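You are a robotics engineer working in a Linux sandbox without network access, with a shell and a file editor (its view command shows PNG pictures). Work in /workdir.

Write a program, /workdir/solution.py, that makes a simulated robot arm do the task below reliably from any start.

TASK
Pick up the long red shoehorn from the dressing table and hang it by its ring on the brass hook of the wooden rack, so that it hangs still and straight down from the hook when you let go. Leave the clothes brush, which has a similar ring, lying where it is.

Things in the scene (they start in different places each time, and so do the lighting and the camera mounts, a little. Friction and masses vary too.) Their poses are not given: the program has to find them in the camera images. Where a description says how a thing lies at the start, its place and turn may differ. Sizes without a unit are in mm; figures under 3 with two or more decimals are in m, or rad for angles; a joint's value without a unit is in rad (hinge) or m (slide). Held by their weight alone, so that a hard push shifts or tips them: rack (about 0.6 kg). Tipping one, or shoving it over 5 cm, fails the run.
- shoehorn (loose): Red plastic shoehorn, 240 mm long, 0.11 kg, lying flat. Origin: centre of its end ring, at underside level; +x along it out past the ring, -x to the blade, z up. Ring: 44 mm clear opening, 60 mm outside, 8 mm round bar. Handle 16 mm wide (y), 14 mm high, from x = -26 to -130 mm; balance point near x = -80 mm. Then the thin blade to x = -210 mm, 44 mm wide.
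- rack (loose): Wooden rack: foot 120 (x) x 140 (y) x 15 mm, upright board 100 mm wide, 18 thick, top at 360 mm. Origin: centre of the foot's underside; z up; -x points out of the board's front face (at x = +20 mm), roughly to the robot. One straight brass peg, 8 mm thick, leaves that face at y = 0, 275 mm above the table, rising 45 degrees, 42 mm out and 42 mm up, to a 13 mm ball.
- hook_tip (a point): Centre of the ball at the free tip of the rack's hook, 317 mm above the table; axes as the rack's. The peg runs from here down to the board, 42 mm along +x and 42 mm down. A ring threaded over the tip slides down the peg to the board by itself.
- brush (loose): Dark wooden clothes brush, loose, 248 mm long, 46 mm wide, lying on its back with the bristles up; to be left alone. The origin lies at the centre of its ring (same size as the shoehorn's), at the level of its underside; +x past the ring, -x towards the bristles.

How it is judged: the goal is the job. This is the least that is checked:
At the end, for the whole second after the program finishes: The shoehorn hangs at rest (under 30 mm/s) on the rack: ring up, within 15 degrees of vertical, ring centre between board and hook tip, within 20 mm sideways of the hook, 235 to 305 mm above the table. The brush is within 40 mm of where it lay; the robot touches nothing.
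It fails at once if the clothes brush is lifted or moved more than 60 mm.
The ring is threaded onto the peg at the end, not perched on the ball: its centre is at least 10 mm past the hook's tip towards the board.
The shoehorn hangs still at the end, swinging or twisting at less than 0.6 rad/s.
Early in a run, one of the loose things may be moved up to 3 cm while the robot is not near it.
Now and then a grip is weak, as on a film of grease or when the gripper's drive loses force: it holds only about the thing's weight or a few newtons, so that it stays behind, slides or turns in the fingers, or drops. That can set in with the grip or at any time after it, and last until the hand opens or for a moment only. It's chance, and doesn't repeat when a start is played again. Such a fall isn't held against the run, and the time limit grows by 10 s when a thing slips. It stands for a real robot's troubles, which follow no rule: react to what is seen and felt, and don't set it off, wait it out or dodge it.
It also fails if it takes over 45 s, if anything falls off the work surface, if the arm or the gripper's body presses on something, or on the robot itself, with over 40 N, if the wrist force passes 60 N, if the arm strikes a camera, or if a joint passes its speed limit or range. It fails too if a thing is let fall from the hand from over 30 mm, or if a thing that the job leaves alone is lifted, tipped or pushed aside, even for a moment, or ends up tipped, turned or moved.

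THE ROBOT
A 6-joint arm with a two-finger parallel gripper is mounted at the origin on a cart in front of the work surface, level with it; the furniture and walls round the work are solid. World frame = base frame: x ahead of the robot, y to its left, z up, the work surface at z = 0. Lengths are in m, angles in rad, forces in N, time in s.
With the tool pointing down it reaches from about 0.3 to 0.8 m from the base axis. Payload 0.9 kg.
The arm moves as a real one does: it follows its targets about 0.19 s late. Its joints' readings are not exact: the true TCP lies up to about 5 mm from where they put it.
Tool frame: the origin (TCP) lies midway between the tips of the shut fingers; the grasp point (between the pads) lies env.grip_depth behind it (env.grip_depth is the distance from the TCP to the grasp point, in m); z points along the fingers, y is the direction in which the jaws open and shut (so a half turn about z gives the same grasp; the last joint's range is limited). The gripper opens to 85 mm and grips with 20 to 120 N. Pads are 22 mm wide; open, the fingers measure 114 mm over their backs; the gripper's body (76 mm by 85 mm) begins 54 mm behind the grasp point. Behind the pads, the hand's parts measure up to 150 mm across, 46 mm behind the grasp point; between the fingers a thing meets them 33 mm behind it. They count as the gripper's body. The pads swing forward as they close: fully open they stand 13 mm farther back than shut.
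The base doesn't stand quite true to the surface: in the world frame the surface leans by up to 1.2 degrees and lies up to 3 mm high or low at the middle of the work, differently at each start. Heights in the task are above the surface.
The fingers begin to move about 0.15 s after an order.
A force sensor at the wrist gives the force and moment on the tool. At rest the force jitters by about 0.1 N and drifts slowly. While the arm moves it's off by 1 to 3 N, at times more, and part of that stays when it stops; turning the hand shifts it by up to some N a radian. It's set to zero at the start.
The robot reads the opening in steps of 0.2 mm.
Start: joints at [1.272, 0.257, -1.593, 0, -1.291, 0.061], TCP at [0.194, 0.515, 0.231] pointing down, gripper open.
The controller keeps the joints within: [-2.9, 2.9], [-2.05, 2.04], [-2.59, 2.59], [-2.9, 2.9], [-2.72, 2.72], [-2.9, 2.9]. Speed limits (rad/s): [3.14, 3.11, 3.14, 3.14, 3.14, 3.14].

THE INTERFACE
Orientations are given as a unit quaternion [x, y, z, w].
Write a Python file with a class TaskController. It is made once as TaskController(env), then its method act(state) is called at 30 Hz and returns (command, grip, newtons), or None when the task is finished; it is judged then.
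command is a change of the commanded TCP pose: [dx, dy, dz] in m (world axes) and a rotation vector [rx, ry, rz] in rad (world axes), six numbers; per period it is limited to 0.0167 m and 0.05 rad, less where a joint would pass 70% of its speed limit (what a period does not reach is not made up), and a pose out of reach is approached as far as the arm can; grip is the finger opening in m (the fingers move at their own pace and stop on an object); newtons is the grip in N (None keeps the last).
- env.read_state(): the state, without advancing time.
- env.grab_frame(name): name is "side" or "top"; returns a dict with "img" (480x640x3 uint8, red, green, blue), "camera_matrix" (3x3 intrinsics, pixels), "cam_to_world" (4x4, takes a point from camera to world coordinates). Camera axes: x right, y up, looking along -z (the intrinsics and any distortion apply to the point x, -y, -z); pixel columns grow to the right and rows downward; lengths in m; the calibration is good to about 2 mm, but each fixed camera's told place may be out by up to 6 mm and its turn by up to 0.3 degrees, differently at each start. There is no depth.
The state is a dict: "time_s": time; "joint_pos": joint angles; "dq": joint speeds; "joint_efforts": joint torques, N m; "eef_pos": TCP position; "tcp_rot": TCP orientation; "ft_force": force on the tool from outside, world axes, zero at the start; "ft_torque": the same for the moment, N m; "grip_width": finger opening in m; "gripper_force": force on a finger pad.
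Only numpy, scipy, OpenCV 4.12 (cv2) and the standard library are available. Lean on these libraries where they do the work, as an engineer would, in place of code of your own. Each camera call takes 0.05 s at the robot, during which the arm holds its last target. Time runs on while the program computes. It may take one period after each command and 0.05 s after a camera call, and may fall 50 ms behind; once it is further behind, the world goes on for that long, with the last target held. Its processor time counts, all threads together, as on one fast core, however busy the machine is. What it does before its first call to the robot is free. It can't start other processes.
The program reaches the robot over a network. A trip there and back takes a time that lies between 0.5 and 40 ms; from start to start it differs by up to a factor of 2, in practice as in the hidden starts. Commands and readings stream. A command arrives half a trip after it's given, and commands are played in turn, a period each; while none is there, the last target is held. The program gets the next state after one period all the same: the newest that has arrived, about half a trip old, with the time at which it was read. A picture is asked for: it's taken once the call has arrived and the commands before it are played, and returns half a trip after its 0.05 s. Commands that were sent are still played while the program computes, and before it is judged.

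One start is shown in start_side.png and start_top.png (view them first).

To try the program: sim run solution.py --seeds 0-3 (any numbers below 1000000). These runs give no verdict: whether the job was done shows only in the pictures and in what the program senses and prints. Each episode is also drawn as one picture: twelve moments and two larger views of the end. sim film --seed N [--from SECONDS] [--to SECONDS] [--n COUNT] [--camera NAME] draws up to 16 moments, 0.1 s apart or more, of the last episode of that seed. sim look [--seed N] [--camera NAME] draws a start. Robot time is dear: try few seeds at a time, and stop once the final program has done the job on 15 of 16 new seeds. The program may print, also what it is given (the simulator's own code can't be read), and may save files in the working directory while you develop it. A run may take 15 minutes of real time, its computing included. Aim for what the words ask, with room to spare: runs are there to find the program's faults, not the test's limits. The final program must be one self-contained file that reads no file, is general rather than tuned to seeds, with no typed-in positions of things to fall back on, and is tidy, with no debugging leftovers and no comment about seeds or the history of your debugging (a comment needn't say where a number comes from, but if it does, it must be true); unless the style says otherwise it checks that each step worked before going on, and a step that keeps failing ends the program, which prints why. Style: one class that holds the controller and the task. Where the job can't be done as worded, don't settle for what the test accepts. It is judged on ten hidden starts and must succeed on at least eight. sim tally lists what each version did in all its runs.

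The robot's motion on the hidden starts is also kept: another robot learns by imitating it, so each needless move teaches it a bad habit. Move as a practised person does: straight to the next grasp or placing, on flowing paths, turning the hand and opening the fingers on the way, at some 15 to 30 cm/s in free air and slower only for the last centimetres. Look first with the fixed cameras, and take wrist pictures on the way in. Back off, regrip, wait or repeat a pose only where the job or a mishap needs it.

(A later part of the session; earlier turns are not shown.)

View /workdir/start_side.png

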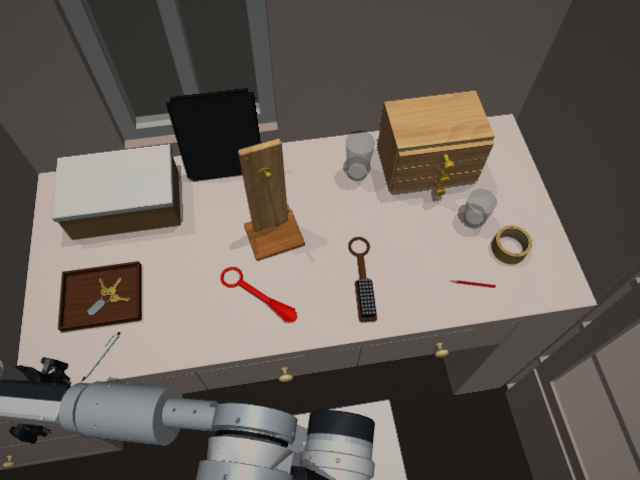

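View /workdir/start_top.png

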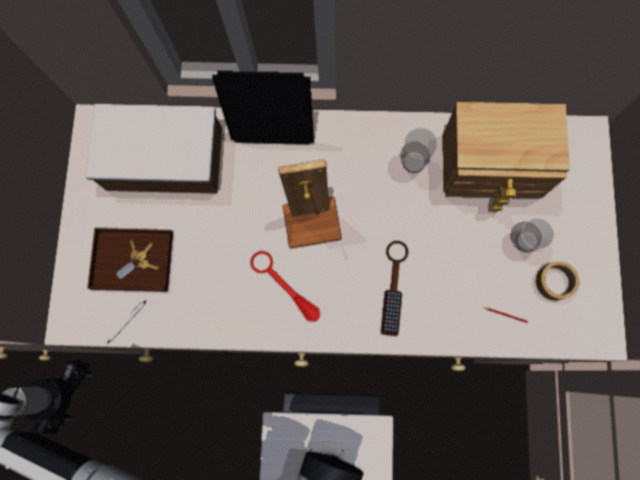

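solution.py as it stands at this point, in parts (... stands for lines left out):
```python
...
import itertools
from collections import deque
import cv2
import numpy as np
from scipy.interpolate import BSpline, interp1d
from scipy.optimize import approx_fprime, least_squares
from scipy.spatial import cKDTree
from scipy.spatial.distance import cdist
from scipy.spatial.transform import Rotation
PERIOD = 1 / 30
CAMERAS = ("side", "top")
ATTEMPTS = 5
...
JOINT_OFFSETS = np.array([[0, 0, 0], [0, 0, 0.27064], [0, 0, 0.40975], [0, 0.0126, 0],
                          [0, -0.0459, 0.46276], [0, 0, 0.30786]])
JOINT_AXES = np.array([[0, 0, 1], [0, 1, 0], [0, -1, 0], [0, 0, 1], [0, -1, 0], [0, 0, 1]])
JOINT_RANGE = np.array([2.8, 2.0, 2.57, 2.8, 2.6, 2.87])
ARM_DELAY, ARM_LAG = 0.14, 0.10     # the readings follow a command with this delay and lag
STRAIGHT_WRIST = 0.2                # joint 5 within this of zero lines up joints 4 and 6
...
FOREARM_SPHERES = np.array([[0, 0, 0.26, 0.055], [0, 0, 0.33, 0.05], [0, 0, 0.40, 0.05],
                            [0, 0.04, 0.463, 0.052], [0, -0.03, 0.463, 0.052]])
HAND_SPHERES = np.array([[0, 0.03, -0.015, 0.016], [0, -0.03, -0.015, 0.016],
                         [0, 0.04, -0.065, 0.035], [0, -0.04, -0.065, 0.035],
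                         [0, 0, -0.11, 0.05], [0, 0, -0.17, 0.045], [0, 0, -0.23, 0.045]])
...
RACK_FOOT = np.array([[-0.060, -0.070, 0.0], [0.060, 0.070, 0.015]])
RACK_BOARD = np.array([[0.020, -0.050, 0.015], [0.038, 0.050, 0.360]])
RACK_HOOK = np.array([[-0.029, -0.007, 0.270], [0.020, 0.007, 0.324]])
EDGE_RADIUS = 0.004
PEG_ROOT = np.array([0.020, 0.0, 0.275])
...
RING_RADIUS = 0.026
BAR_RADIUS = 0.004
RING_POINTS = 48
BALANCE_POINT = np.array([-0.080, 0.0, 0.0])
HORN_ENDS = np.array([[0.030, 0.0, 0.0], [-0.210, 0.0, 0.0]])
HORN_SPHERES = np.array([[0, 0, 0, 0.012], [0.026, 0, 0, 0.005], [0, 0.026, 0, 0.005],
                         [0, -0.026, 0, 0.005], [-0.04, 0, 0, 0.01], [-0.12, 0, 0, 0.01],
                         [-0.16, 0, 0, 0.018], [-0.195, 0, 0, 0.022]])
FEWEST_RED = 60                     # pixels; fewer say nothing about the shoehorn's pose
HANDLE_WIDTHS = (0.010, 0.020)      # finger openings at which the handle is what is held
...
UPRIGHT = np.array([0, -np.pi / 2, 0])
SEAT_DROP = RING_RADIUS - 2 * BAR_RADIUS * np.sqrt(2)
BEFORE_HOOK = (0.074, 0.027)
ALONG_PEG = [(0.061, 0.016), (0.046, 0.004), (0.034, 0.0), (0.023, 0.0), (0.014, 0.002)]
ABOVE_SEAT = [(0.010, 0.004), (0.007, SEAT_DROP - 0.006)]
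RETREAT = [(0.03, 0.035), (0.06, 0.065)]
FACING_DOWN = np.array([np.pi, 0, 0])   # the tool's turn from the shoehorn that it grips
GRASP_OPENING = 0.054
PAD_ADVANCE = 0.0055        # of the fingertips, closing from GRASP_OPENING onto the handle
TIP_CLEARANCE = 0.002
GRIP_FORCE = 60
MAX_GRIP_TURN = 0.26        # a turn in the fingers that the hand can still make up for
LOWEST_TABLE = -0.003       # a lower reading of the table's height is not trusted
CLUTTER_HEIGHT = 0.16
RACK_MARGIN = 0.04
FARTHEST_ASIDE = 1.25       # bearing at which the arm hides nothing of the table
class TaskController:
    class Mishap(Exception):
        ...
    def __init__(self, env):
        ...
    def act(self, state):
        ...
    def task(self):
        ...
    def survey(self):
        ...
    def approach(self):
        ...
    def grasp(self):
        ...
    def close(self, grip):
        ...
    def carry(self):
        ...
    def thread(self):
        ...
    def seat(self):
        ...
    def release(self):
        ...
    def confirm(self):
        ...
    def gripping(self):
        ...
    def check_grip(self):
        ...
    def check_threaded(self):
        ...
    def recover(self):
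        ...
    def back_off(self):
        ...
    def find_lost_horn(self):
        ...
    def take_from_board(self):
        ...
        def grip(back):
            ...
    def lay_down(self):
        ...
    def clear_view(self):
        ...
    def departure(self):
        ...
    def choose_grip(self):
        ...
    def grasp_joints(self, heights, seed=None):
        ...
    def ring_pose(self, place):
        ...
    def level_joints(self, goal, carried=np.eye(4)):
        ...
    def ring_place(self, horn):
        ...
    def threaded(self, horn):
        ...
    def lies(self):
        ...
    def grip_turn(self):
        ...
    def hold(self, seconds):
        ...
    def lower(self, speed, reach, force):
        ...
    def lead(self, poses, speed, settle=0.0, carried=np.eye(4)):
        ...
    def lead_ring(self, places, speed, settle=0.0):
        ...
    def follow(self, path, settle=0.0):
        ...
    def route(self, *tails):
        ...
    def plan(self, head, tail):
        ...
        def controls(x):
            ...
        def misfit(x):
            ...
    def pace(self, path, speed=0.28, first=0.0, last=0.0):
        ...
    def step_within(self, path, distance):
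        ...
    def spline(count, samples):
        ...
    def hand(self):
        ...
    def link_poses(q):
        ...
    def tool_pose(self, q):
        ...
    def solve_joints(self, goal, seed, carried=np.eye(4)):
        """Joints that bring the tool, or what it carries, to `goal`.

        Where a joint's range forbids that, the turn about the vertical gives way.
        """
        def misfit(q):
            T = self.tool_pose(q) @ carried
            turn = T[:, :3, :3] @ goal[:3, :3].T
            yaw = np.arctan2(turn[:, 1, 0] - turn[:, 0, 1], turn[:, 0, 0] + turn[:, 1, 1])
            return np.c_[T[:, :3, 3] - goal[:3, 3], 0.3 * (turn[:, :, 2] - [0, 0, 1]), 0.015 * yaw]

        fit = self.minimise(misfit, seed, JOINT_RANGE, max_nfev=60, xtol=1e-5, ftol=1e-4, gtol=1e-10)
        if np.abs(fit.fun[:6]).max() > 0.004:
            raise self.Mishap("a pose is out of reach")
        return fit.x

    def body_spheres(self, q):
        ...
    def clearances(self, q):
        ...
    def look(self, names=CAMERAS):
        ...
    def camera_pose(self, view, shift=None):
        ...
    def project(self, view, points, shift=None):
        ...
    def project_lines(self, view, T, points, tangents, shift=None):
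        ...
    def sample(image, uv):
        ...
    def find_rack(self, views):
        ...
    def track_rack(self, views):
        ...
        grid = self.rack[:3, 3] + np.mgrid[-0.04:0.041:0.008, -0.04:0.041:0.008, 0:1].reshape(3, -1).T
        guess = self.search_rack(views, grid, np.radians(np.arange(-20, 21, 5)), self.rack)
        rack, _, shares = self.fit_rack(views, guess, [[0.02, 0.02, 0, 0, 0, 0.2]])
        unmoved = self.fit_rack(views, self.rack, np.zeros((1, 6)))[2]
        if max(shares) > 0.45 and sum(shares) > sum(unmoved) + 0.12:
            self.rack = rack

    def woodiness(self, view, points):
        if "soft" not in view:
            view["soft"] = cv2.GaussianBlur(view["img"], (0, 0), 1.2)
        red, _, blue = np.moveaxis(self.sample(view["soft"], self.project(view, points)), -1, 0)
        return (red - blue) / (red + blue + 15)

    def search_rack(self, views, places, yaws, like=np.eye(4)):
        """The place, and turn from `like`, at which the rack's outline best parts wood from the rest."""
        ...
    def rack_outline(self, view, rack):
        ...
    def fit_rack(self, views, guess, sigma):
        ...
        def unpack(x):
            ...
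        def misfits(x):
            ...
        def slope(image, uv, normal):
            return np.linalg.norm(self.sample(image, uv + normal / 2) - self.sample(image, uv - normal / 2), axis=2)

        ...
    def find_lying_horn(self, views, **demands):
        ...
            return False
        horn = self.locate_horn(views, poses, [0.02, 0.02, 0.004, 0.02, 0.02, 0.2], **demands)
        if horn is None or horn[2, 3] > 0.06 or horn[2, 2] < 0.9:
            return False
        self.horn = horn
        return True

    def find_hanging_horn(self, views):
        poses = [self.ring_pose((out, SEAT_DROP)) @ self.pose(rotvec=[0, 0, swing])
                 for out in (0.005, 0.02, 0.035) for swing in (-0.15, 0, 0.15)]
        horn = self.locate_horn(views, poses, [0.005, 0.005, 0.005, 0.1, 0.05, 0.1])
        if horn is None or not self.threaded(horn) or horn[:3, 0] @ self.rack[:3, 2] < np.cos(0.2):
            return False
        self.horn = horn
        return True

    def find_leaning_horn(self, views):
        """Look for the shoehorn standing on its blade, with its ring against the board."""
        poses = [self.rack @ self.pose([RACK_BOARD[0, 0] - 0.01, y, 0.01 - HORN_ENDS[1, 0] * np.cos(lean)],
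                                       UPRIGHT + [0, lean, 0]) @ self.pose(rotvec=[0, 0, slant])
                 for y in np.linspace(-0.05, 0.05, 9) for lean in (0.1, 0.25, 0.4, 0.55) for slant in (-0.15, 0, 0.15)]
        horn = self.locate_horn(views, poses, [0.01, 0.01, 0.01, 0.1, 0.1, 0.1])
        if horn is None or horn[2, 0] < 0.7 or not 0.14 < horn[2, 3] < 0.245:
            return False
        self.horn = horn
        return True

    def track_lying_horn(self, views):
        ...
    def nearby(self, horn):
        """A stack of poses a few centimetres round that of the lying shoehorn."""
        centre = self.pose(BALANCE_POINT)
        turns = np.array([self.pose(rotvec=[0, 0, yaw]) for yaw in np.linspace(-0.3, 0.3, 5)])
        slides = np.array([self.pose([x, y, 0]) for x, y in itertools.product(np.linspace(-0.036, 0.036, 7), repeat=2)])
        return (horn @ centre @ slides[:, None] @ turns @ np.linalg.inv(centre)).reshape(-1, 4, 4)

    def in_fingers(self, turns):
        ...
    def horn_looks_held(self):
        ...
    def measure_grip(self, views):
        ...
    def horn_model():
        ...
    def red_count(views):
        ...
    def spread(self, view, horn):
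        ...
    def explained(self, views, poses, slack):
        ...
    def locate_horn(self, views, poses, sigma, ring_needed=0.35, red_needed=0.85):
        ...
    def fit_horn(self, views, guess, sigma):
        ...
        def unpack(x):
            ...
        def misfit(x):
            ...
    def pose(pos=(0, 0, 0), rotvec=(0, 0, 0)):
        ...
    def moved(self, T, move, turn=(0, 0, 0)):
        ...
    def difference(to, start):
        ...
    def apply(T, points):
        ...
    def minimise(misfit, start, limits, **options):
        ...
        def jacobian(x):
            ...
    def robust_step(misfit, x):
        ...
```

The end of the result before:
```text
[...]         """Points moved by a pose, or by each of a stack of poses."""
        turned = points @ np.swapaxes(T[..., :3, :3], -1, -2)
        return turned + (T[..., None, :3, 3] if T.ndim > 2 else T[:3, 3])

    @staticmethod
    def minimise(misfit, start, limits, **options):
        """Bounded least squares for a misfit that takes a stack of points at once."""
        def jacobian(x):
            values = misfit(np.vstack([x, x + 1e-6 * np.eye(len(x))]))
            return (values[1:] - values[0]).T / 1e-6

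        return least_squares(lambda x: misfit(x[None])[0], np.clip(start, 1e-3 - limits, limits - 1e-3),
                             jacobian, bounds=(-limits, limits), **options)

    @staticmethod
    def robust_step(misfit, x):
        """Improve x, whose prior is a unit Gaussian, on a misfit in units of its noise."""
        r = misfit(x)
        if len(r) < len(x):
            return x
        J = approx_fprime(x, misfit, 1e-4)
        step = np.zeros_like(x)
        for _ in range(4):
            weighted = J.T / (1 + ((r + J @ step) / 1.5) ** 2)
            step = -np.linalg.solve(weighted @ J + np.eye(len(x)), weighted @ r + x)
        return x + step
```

```bash
cd /workdir; python3 - <<'E'
import re
s=open('solution.py').read()
def rep(a,b):
    global s
    assert s.count(a)==1,(s.count(a),a); s=s.replace(a,b)
s=re.sub(r'\bseed\b','near',s)
rep('''"""Joints that bring the tool, or what it carries, to `goal`.''','''"""Joints close to `near` that bring the tool, or what it carries, to `goal`.''')
rep("""            return np.linalg.norm(self.sample(image, uv + normal / 2) - self.sample(image, uv - normal / 2), axis=2)
""","""            step = self.sample(image, uv + normal / 2) - self.sample(image, uv - normal / 2)
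            return np.linalg.norm(step, axis=2)
""")
rep("""                 for y in np.linspace(-0.05, 0.05, 9) for lean in (0.1, 0.25, 0.4, 0.55) for slant in (-0.15, 0, 0.15)]
""","""                 for y in np.linspace(-0.05, 0.05, 9)
                 for lean in (0.1, 0.25, 0.4, 0.55) for slant in (-0.15, 0, 0.15)]
""")
rep("""        slides = np.array([self.pose([x, y, 0]) for x, y in itertools.product(np.linspace(-0.036, 0.036, 7), repeat=2)])
""","""        steps = np.linspace(-0.036, 0.036, 7)
        slides = np.array([self.pose([x, y, 0]) for x in steps for y in steps])
""")
rep("    def woodiness(self, view, points):\n",'    def woodiness(self, view, points):\n        """How warm and strong the colour is where the points show in a view."""\n')
rep("    def find_hanging_horn(self, views):\n",'    def find_hanging_horn(self, views):\n        """Look for the shoehorn hanging straight down, with the peg through its ring."""\n')
open('solution.py','w').write(s)
E
sim run solution.py --seeds 100-107 | sed 's/peaks (.*limit)//' | grep -v printed:
```

```text
seed 100: ran (16.12 s, 0.24 s of it while the program computed)
  : {'wrist_N': 19.21, 'joint_speed': 0.48}
    The shoehorn hangs still on the peg.
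seed 101: ran (16.28 s, 0.15 s of it while the program computed)
  : {'wrist_N': 21.03, 'joint_speed': 0.39}
    The shoehorn hangs still on the peg.
seed 102: ran (17.42 s, 0.2 s of it while the program computed)
  : {'wrist_N': 20.19, 'joint_speed': 0.42}
    The shoehorn hangs still on the peg.
seed 103: ran (14.99 s, 0.08 s of it while the program computed)
  : {'wrist_N': 19.94, 'joint_speed': 0.5}
    The shoehorn hangs still on the peg.
seed 104: ran (14.87 s, 0.17 s of it while the program computed)
  : {'wrist_N': 20.62, 'joint_speed': 0.49}
    The shoehorn hangs still on the peg.
seed 105: ran (16.01 s, 0.11 s of it while the program computed)
  : {'wrist_N': 19.47, 'joint_speed': 0.45}
    The shoehorn hangs still on the peg.
seed 106: ran (14.76 s, 0.12 s of it while the program computed)
  : {'wrist_N': 15.8, 'joint_speed': 0.47}
    The shoehorn hangs still on the peg.
seed 107: ran (17.48 s, 0.32 s of it while the program computed)
  : {'wrist_N': 12.65, 'joint_speed': 0.48}
    The shoehorn hangs still on the peg.
seed 100 drawn, picture: /workdir/pics/film_78_100.png
seed 101 drawn, picture: /workdir/pics/film_78_101.png
seed 102 drawn, picture: /workdir/pics/film_78_102.png
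seed 103 drawn, picture: /workdir/pics/film_78_103.png
seed 104 drawn, picture: /workdir/pics/film_78_104.png
seed 105 drawn, picture: /workdir/pics/film_78_105.png
seed 106 drawn, picture: /workdir/pics/film_78_106.png
seed 107 drawn, picture: /workdir/pics/film_78_107.png
8 run
```

```bash
cd /workdir; sim run solution.py --seeds 108-115 | sed 's/peaks (.*limit)//' | grep -v -e printed: -e drawn; cat > ends.py <<'E'
import cv2,glob,numpy as np
A=[];B=[]
for s in range(100,116):
    im=cv2.imread(sorted(glob.glob(f'pics/film_*_{s}.png'))[-1])
    a=im[:225,:300];b=im[450:675,900:1200]
    d=cv2.absdiff(cv2.GaussianBlur(a,(0,0),.7),cv2.GaussianBlur(b,(0,0),.7)).max(2)
    o=b.copy();o[d>22]=(255,0,255)
    t=cv2.resize(o[30:190],None,fx=1.6,fy=1.6);cv2.putText(t,str(s),(5,20),0,.6,(255,255,255),2);A.append(t)
    t=cv2.resize(im[675+90:675+300,600+170:600+390],None,fx=2,fy=2,interpolation=cv2.INTER_CUBIC);cv2.putText(t,str(s),(5,20),0,.6,(255,255,255),2);B.append(t)
for n,T in(('diff.png',A),('ends.png',B)): cv2.imwrite(n,np.vstack([np.hstack(T[k:k+4]) for k in range(0,16,4)]))
E
python3 ends.py
```

View /workdir/ends.png

View /workdir/diff.png

```text
seed 108: ran (15.49 s, 0.12 s of it while the program computed)
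  : {'wrist_N': 17.82, 'joint_speed': 0.48}
    The shoehorn hangs still on the peg.
seed 109: ran (16.07 s, 0.15 s of it while the program computed)
  : {'wrist_N': 16.11, 'joint_speed': 0.43}
    The shoehorn hangs still on the peg.
seed 110: ran (15.39 s, 0.26 s of it while the program computed)
  : {'wrist_N': 15.69, 'joint_speed': 0.45}
    The shoehorn hangs still on the peg.
seed 111: ran (15.27 s, 0.26 s of it while the program computed)
  : {'wrist_N': 15.48, 'joint_speed': 0.43}
    The shoehorn hangs still on the peg.
seed 112: ran (14.72 s, 0.17 s of it while the program computed)
  : {'wrist_N': 18.29, 'joint_speed': 0.45}
    The shoehorn hangs still on the peg.
seed 113: ran (16.42 s, 0.17 s of it while the program computed)
  : {'wrist_N': 16.0, 'joint_speed': 0.41}
    The shoehorn hangs still on the peg.
seed 114: ran (16.43 s, 0.15 s of it while the program computed)
  : {'wrist_N': 16.26, 'joint_speed': 0.39}
    The shoehorn hangs still on the peg.
seed 115: ran (17.05 s, 0.22 s of it while the program computed)
  : {'wrist_N': 12.54, 'joint_speed': 0.44}
    The shoehorn hangs still on the peg.
8 run
```

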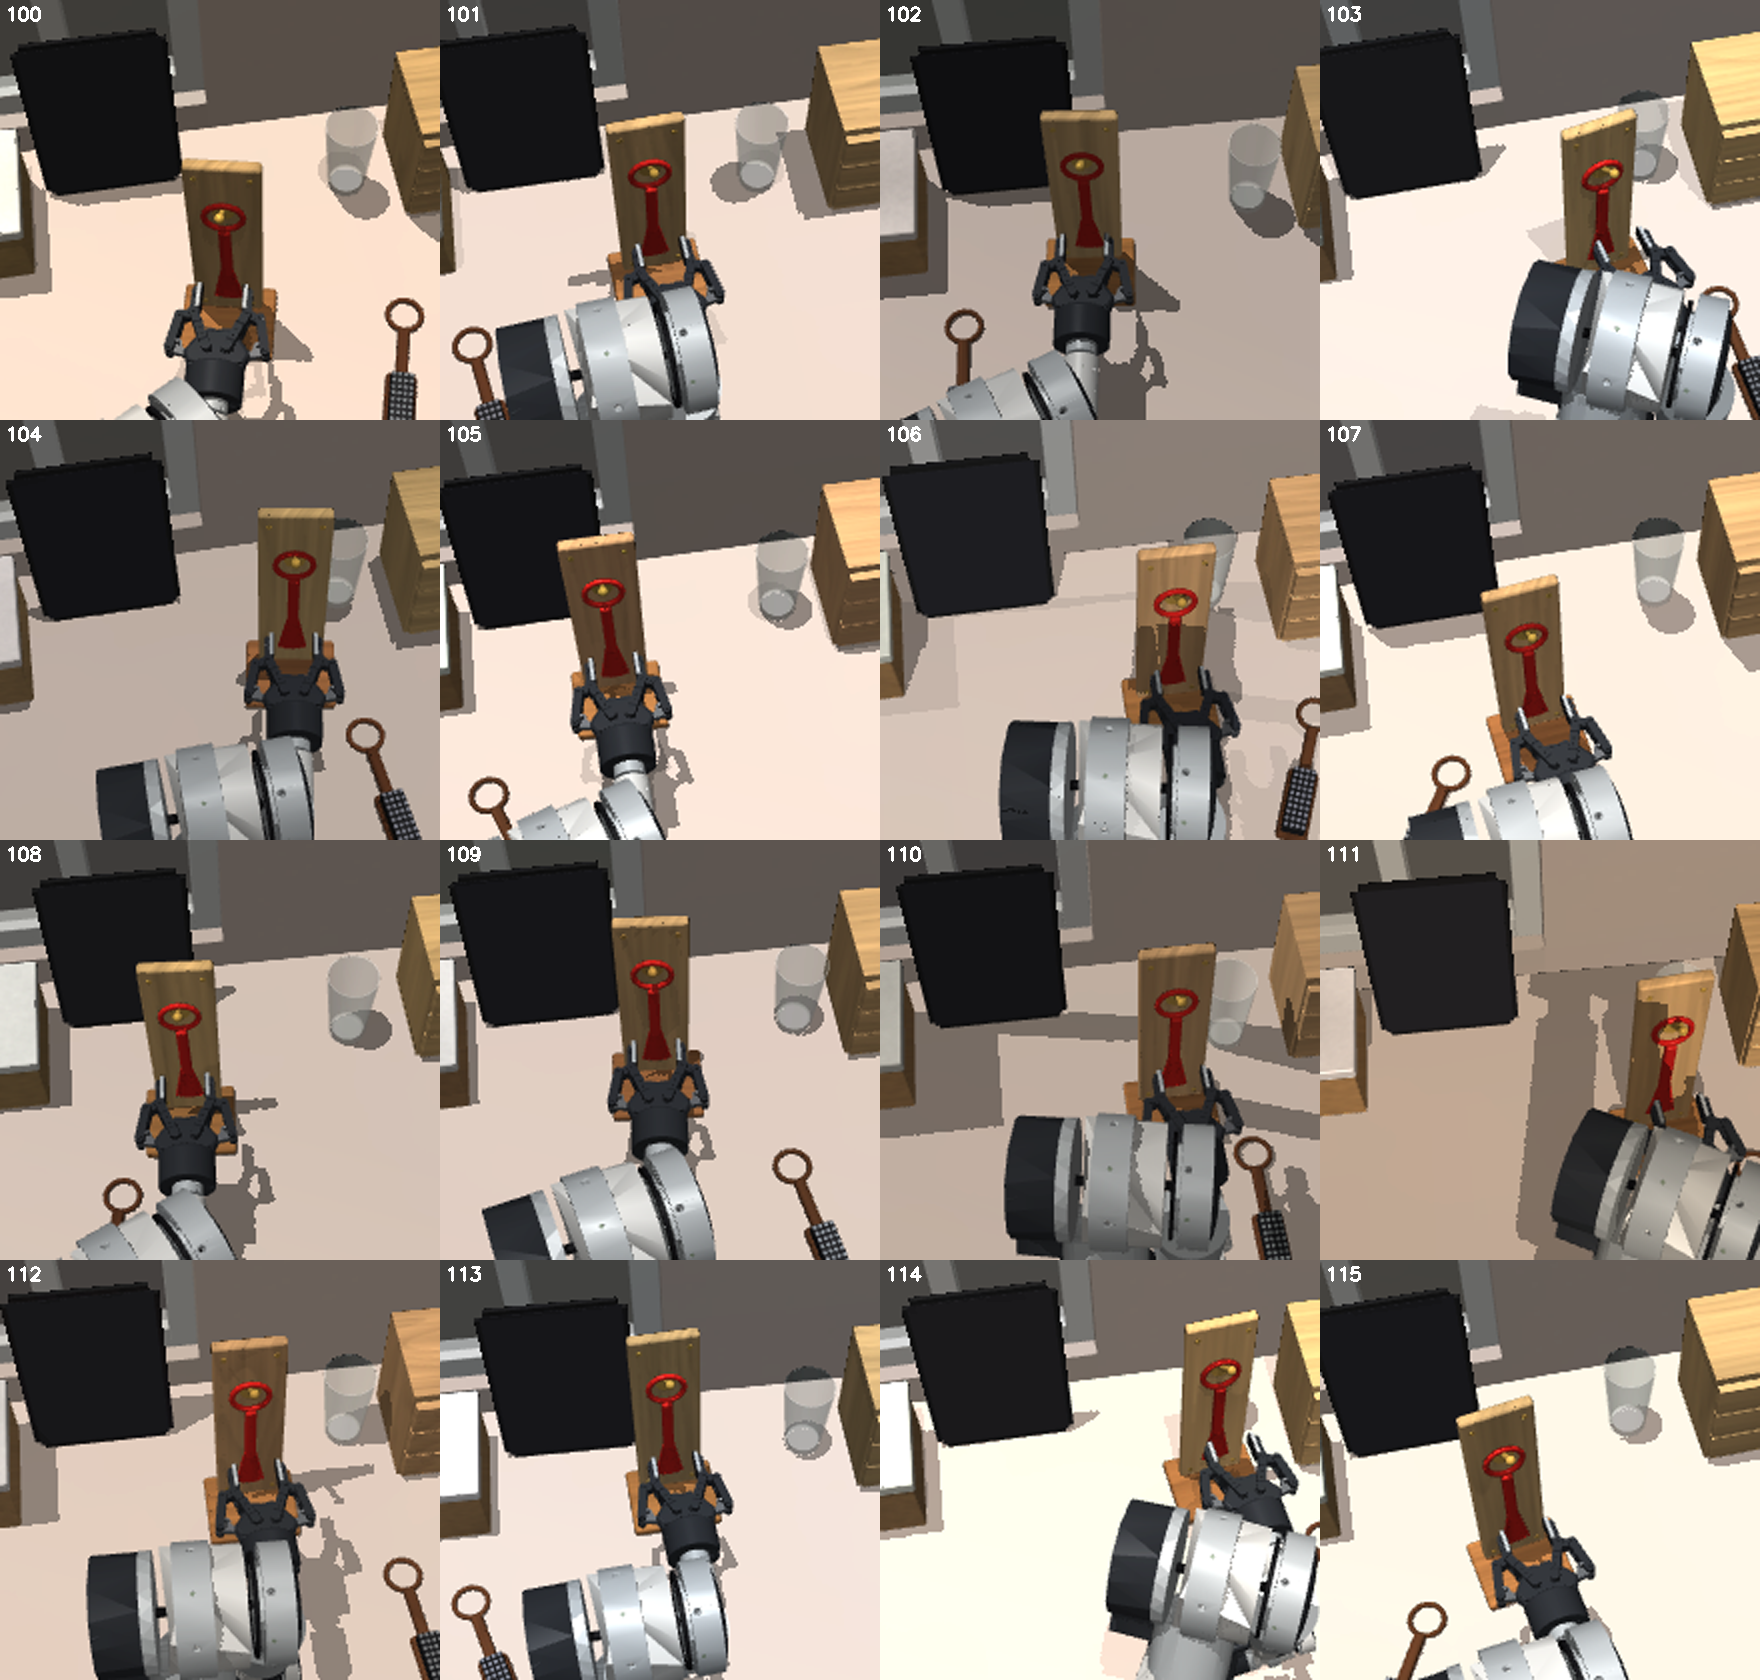

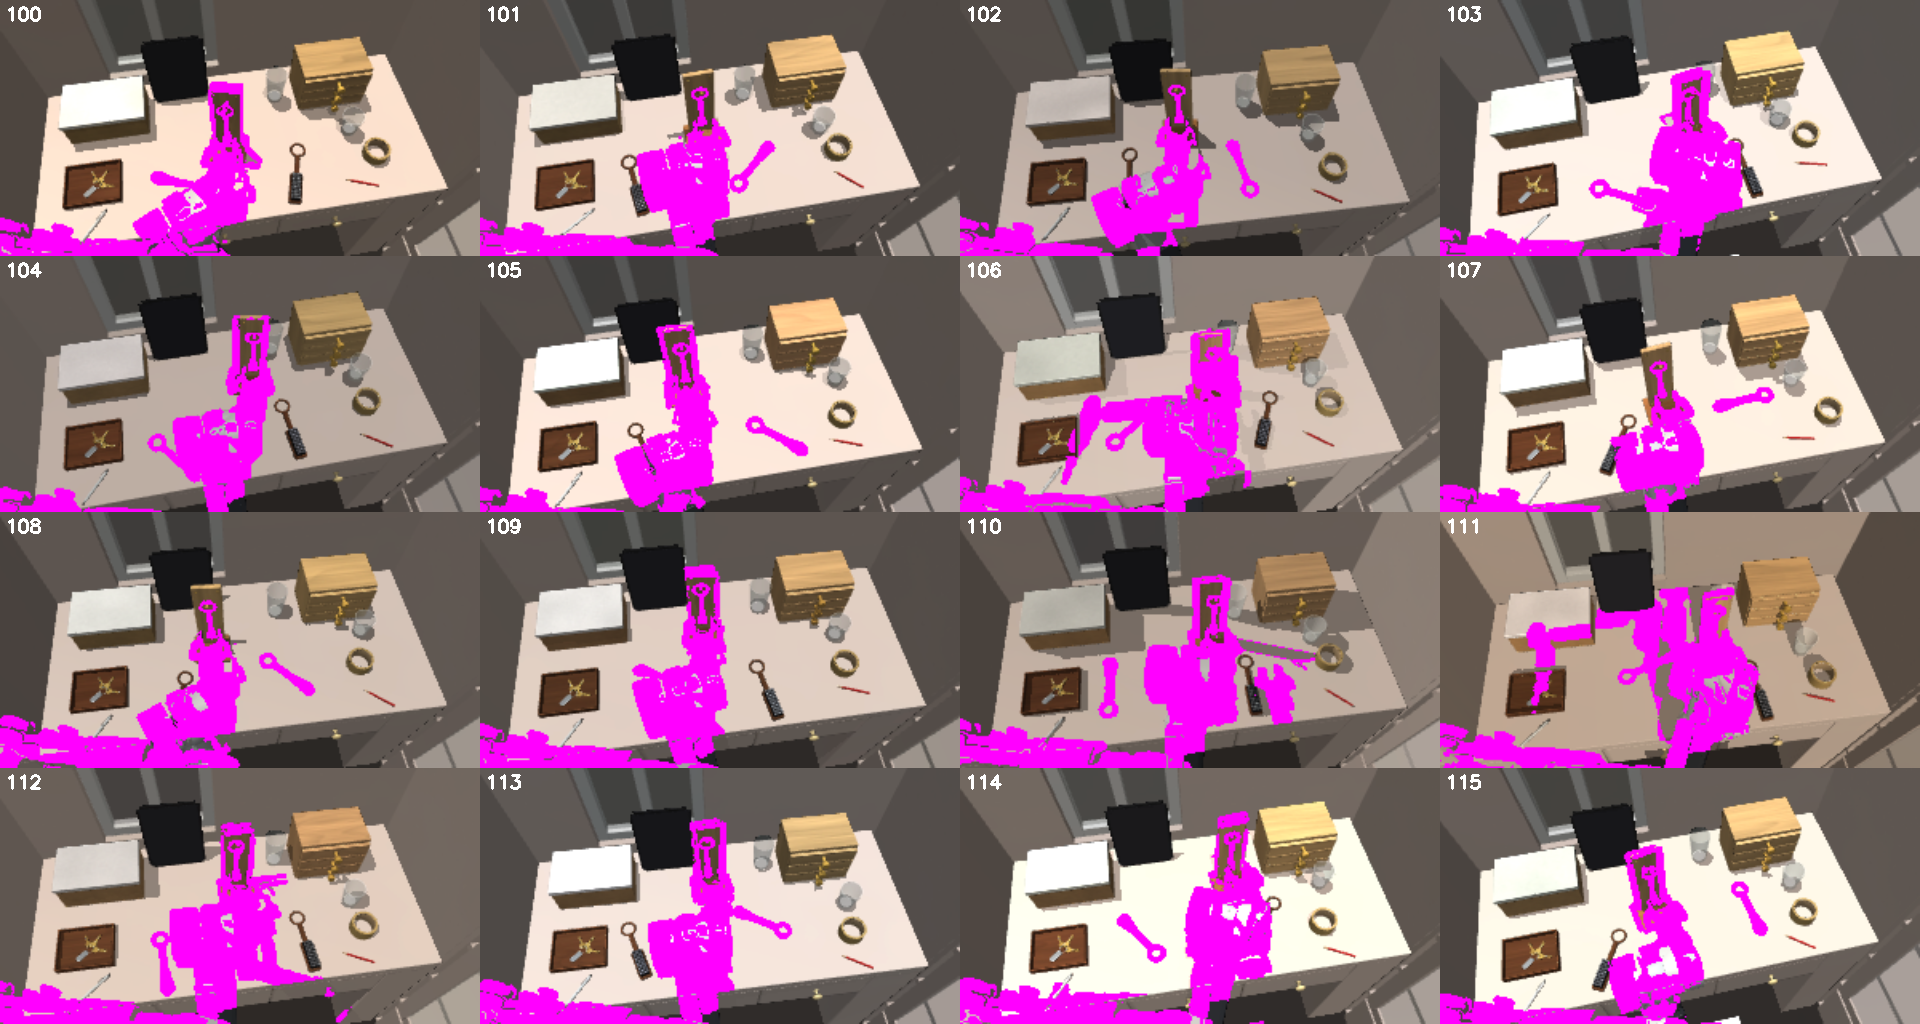

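```bash
cd /workdir; sed -i 's/a=im\[:225,:300\];/a=im[225:450,600:900];/' ends.py; python3 ends.py; sim tally | tail -30; grep -n -i -E "seed|debug|open\(" solution.py
```

View /workdir/diff.png

```text
versions 1-9: 46 runs
version 10, dev.py: 2 runs, on seeds 33-34; peak wrist force 16 N, highest fall 0 mm, largest shift of a thing to be left alone 0 mm
version 11, dev.py: 1 runs, on seeds 35; peak wrist force 19 N, highest fall 195 mm, largest shift of a thing to be left alone 0 mm
version 12, dev.py: 3 runs, on seeds 33-34,36; peak wrist force 16 N, highest fall 124 mm, largest shift of a thing to be left alone 0 mm
version 13, dev.py: 2 runs, on seeds 37-38; peak wrist force 17 N, highest fall 0 mm, largest shift of a thing to be left alone 0 mm
version 14, dev.py: 1 runs, on seeds 35; peak wrist force 19 N, highest fall 23 mm, largest shift of a thing to be left alone 0 mm
version 15, dev.py: 4 runs, on seeds 35,39-41; peak wrist force 21 N, highest fall 30 mm, largest shift of a thing to be left alone 0 mm
version 16, dev.py: 4 runs, on seeds 42-45; peak wrist force 22 N, highest fall 200 mm, largest shift of a thing to be left alone 0 mm
version 17, dev.py: 2 runs, on seeds 3,8; peak wrist force 20 N, highest fall 1 mm, largest shift of a thing to be left alone 0 mm
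version 18, dev.py: 2 runs, on seeds 46-47; peak wrist force 16 N, highest fall 0 mm, largest shift of a thing to be left alone 0 mm
version 19, dev.py: 2 runs, on seeds 43-44; peak wrist force 20 N, highest fall 181 mm, largest shift of a thing to be left alone 6 mm
version 20, dev.py: 1 runs, on seeds 8; peak wrist force 20 N, highest fall 0 mm, largest shift of a thing to be left alone 0 mm
version 21, solution.py as it stands: 16 runs, on seeds 100-115; peak wrist force 21 N, highest fall 2 mm, largest shift of a thing to be left alone 0 mm
```

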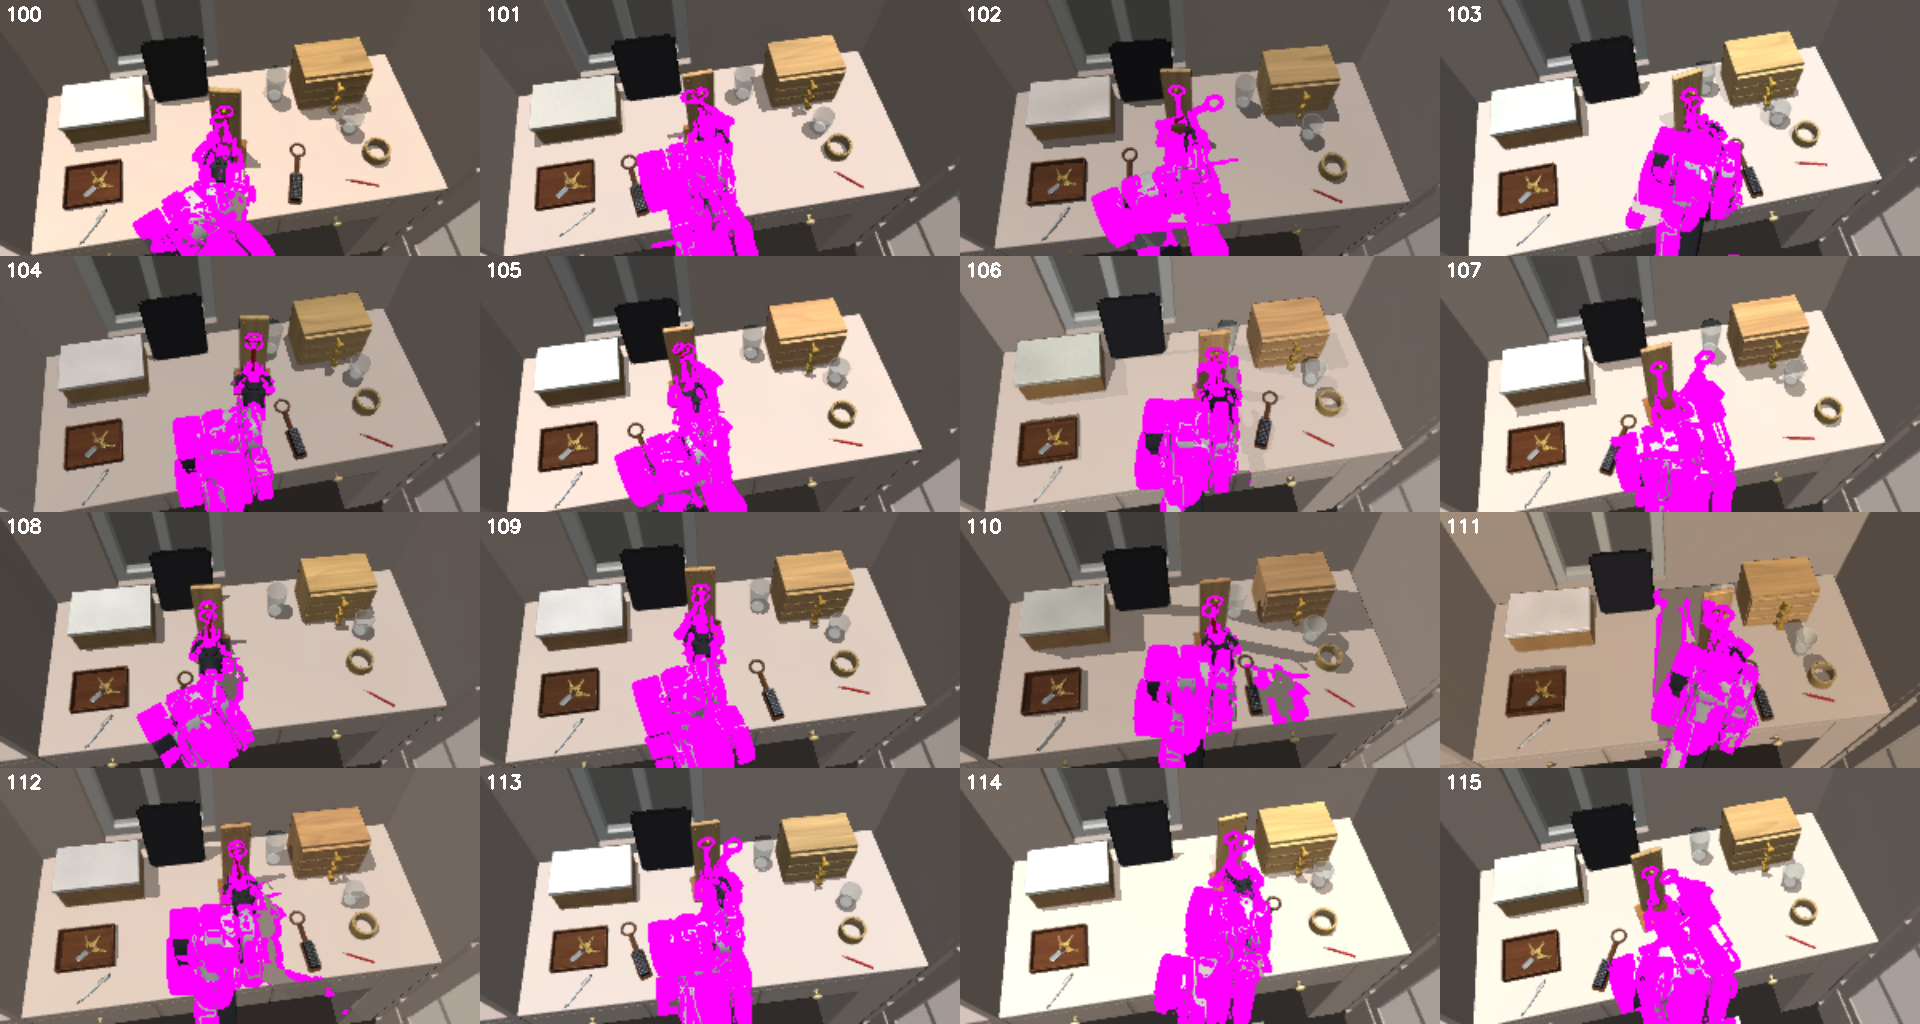

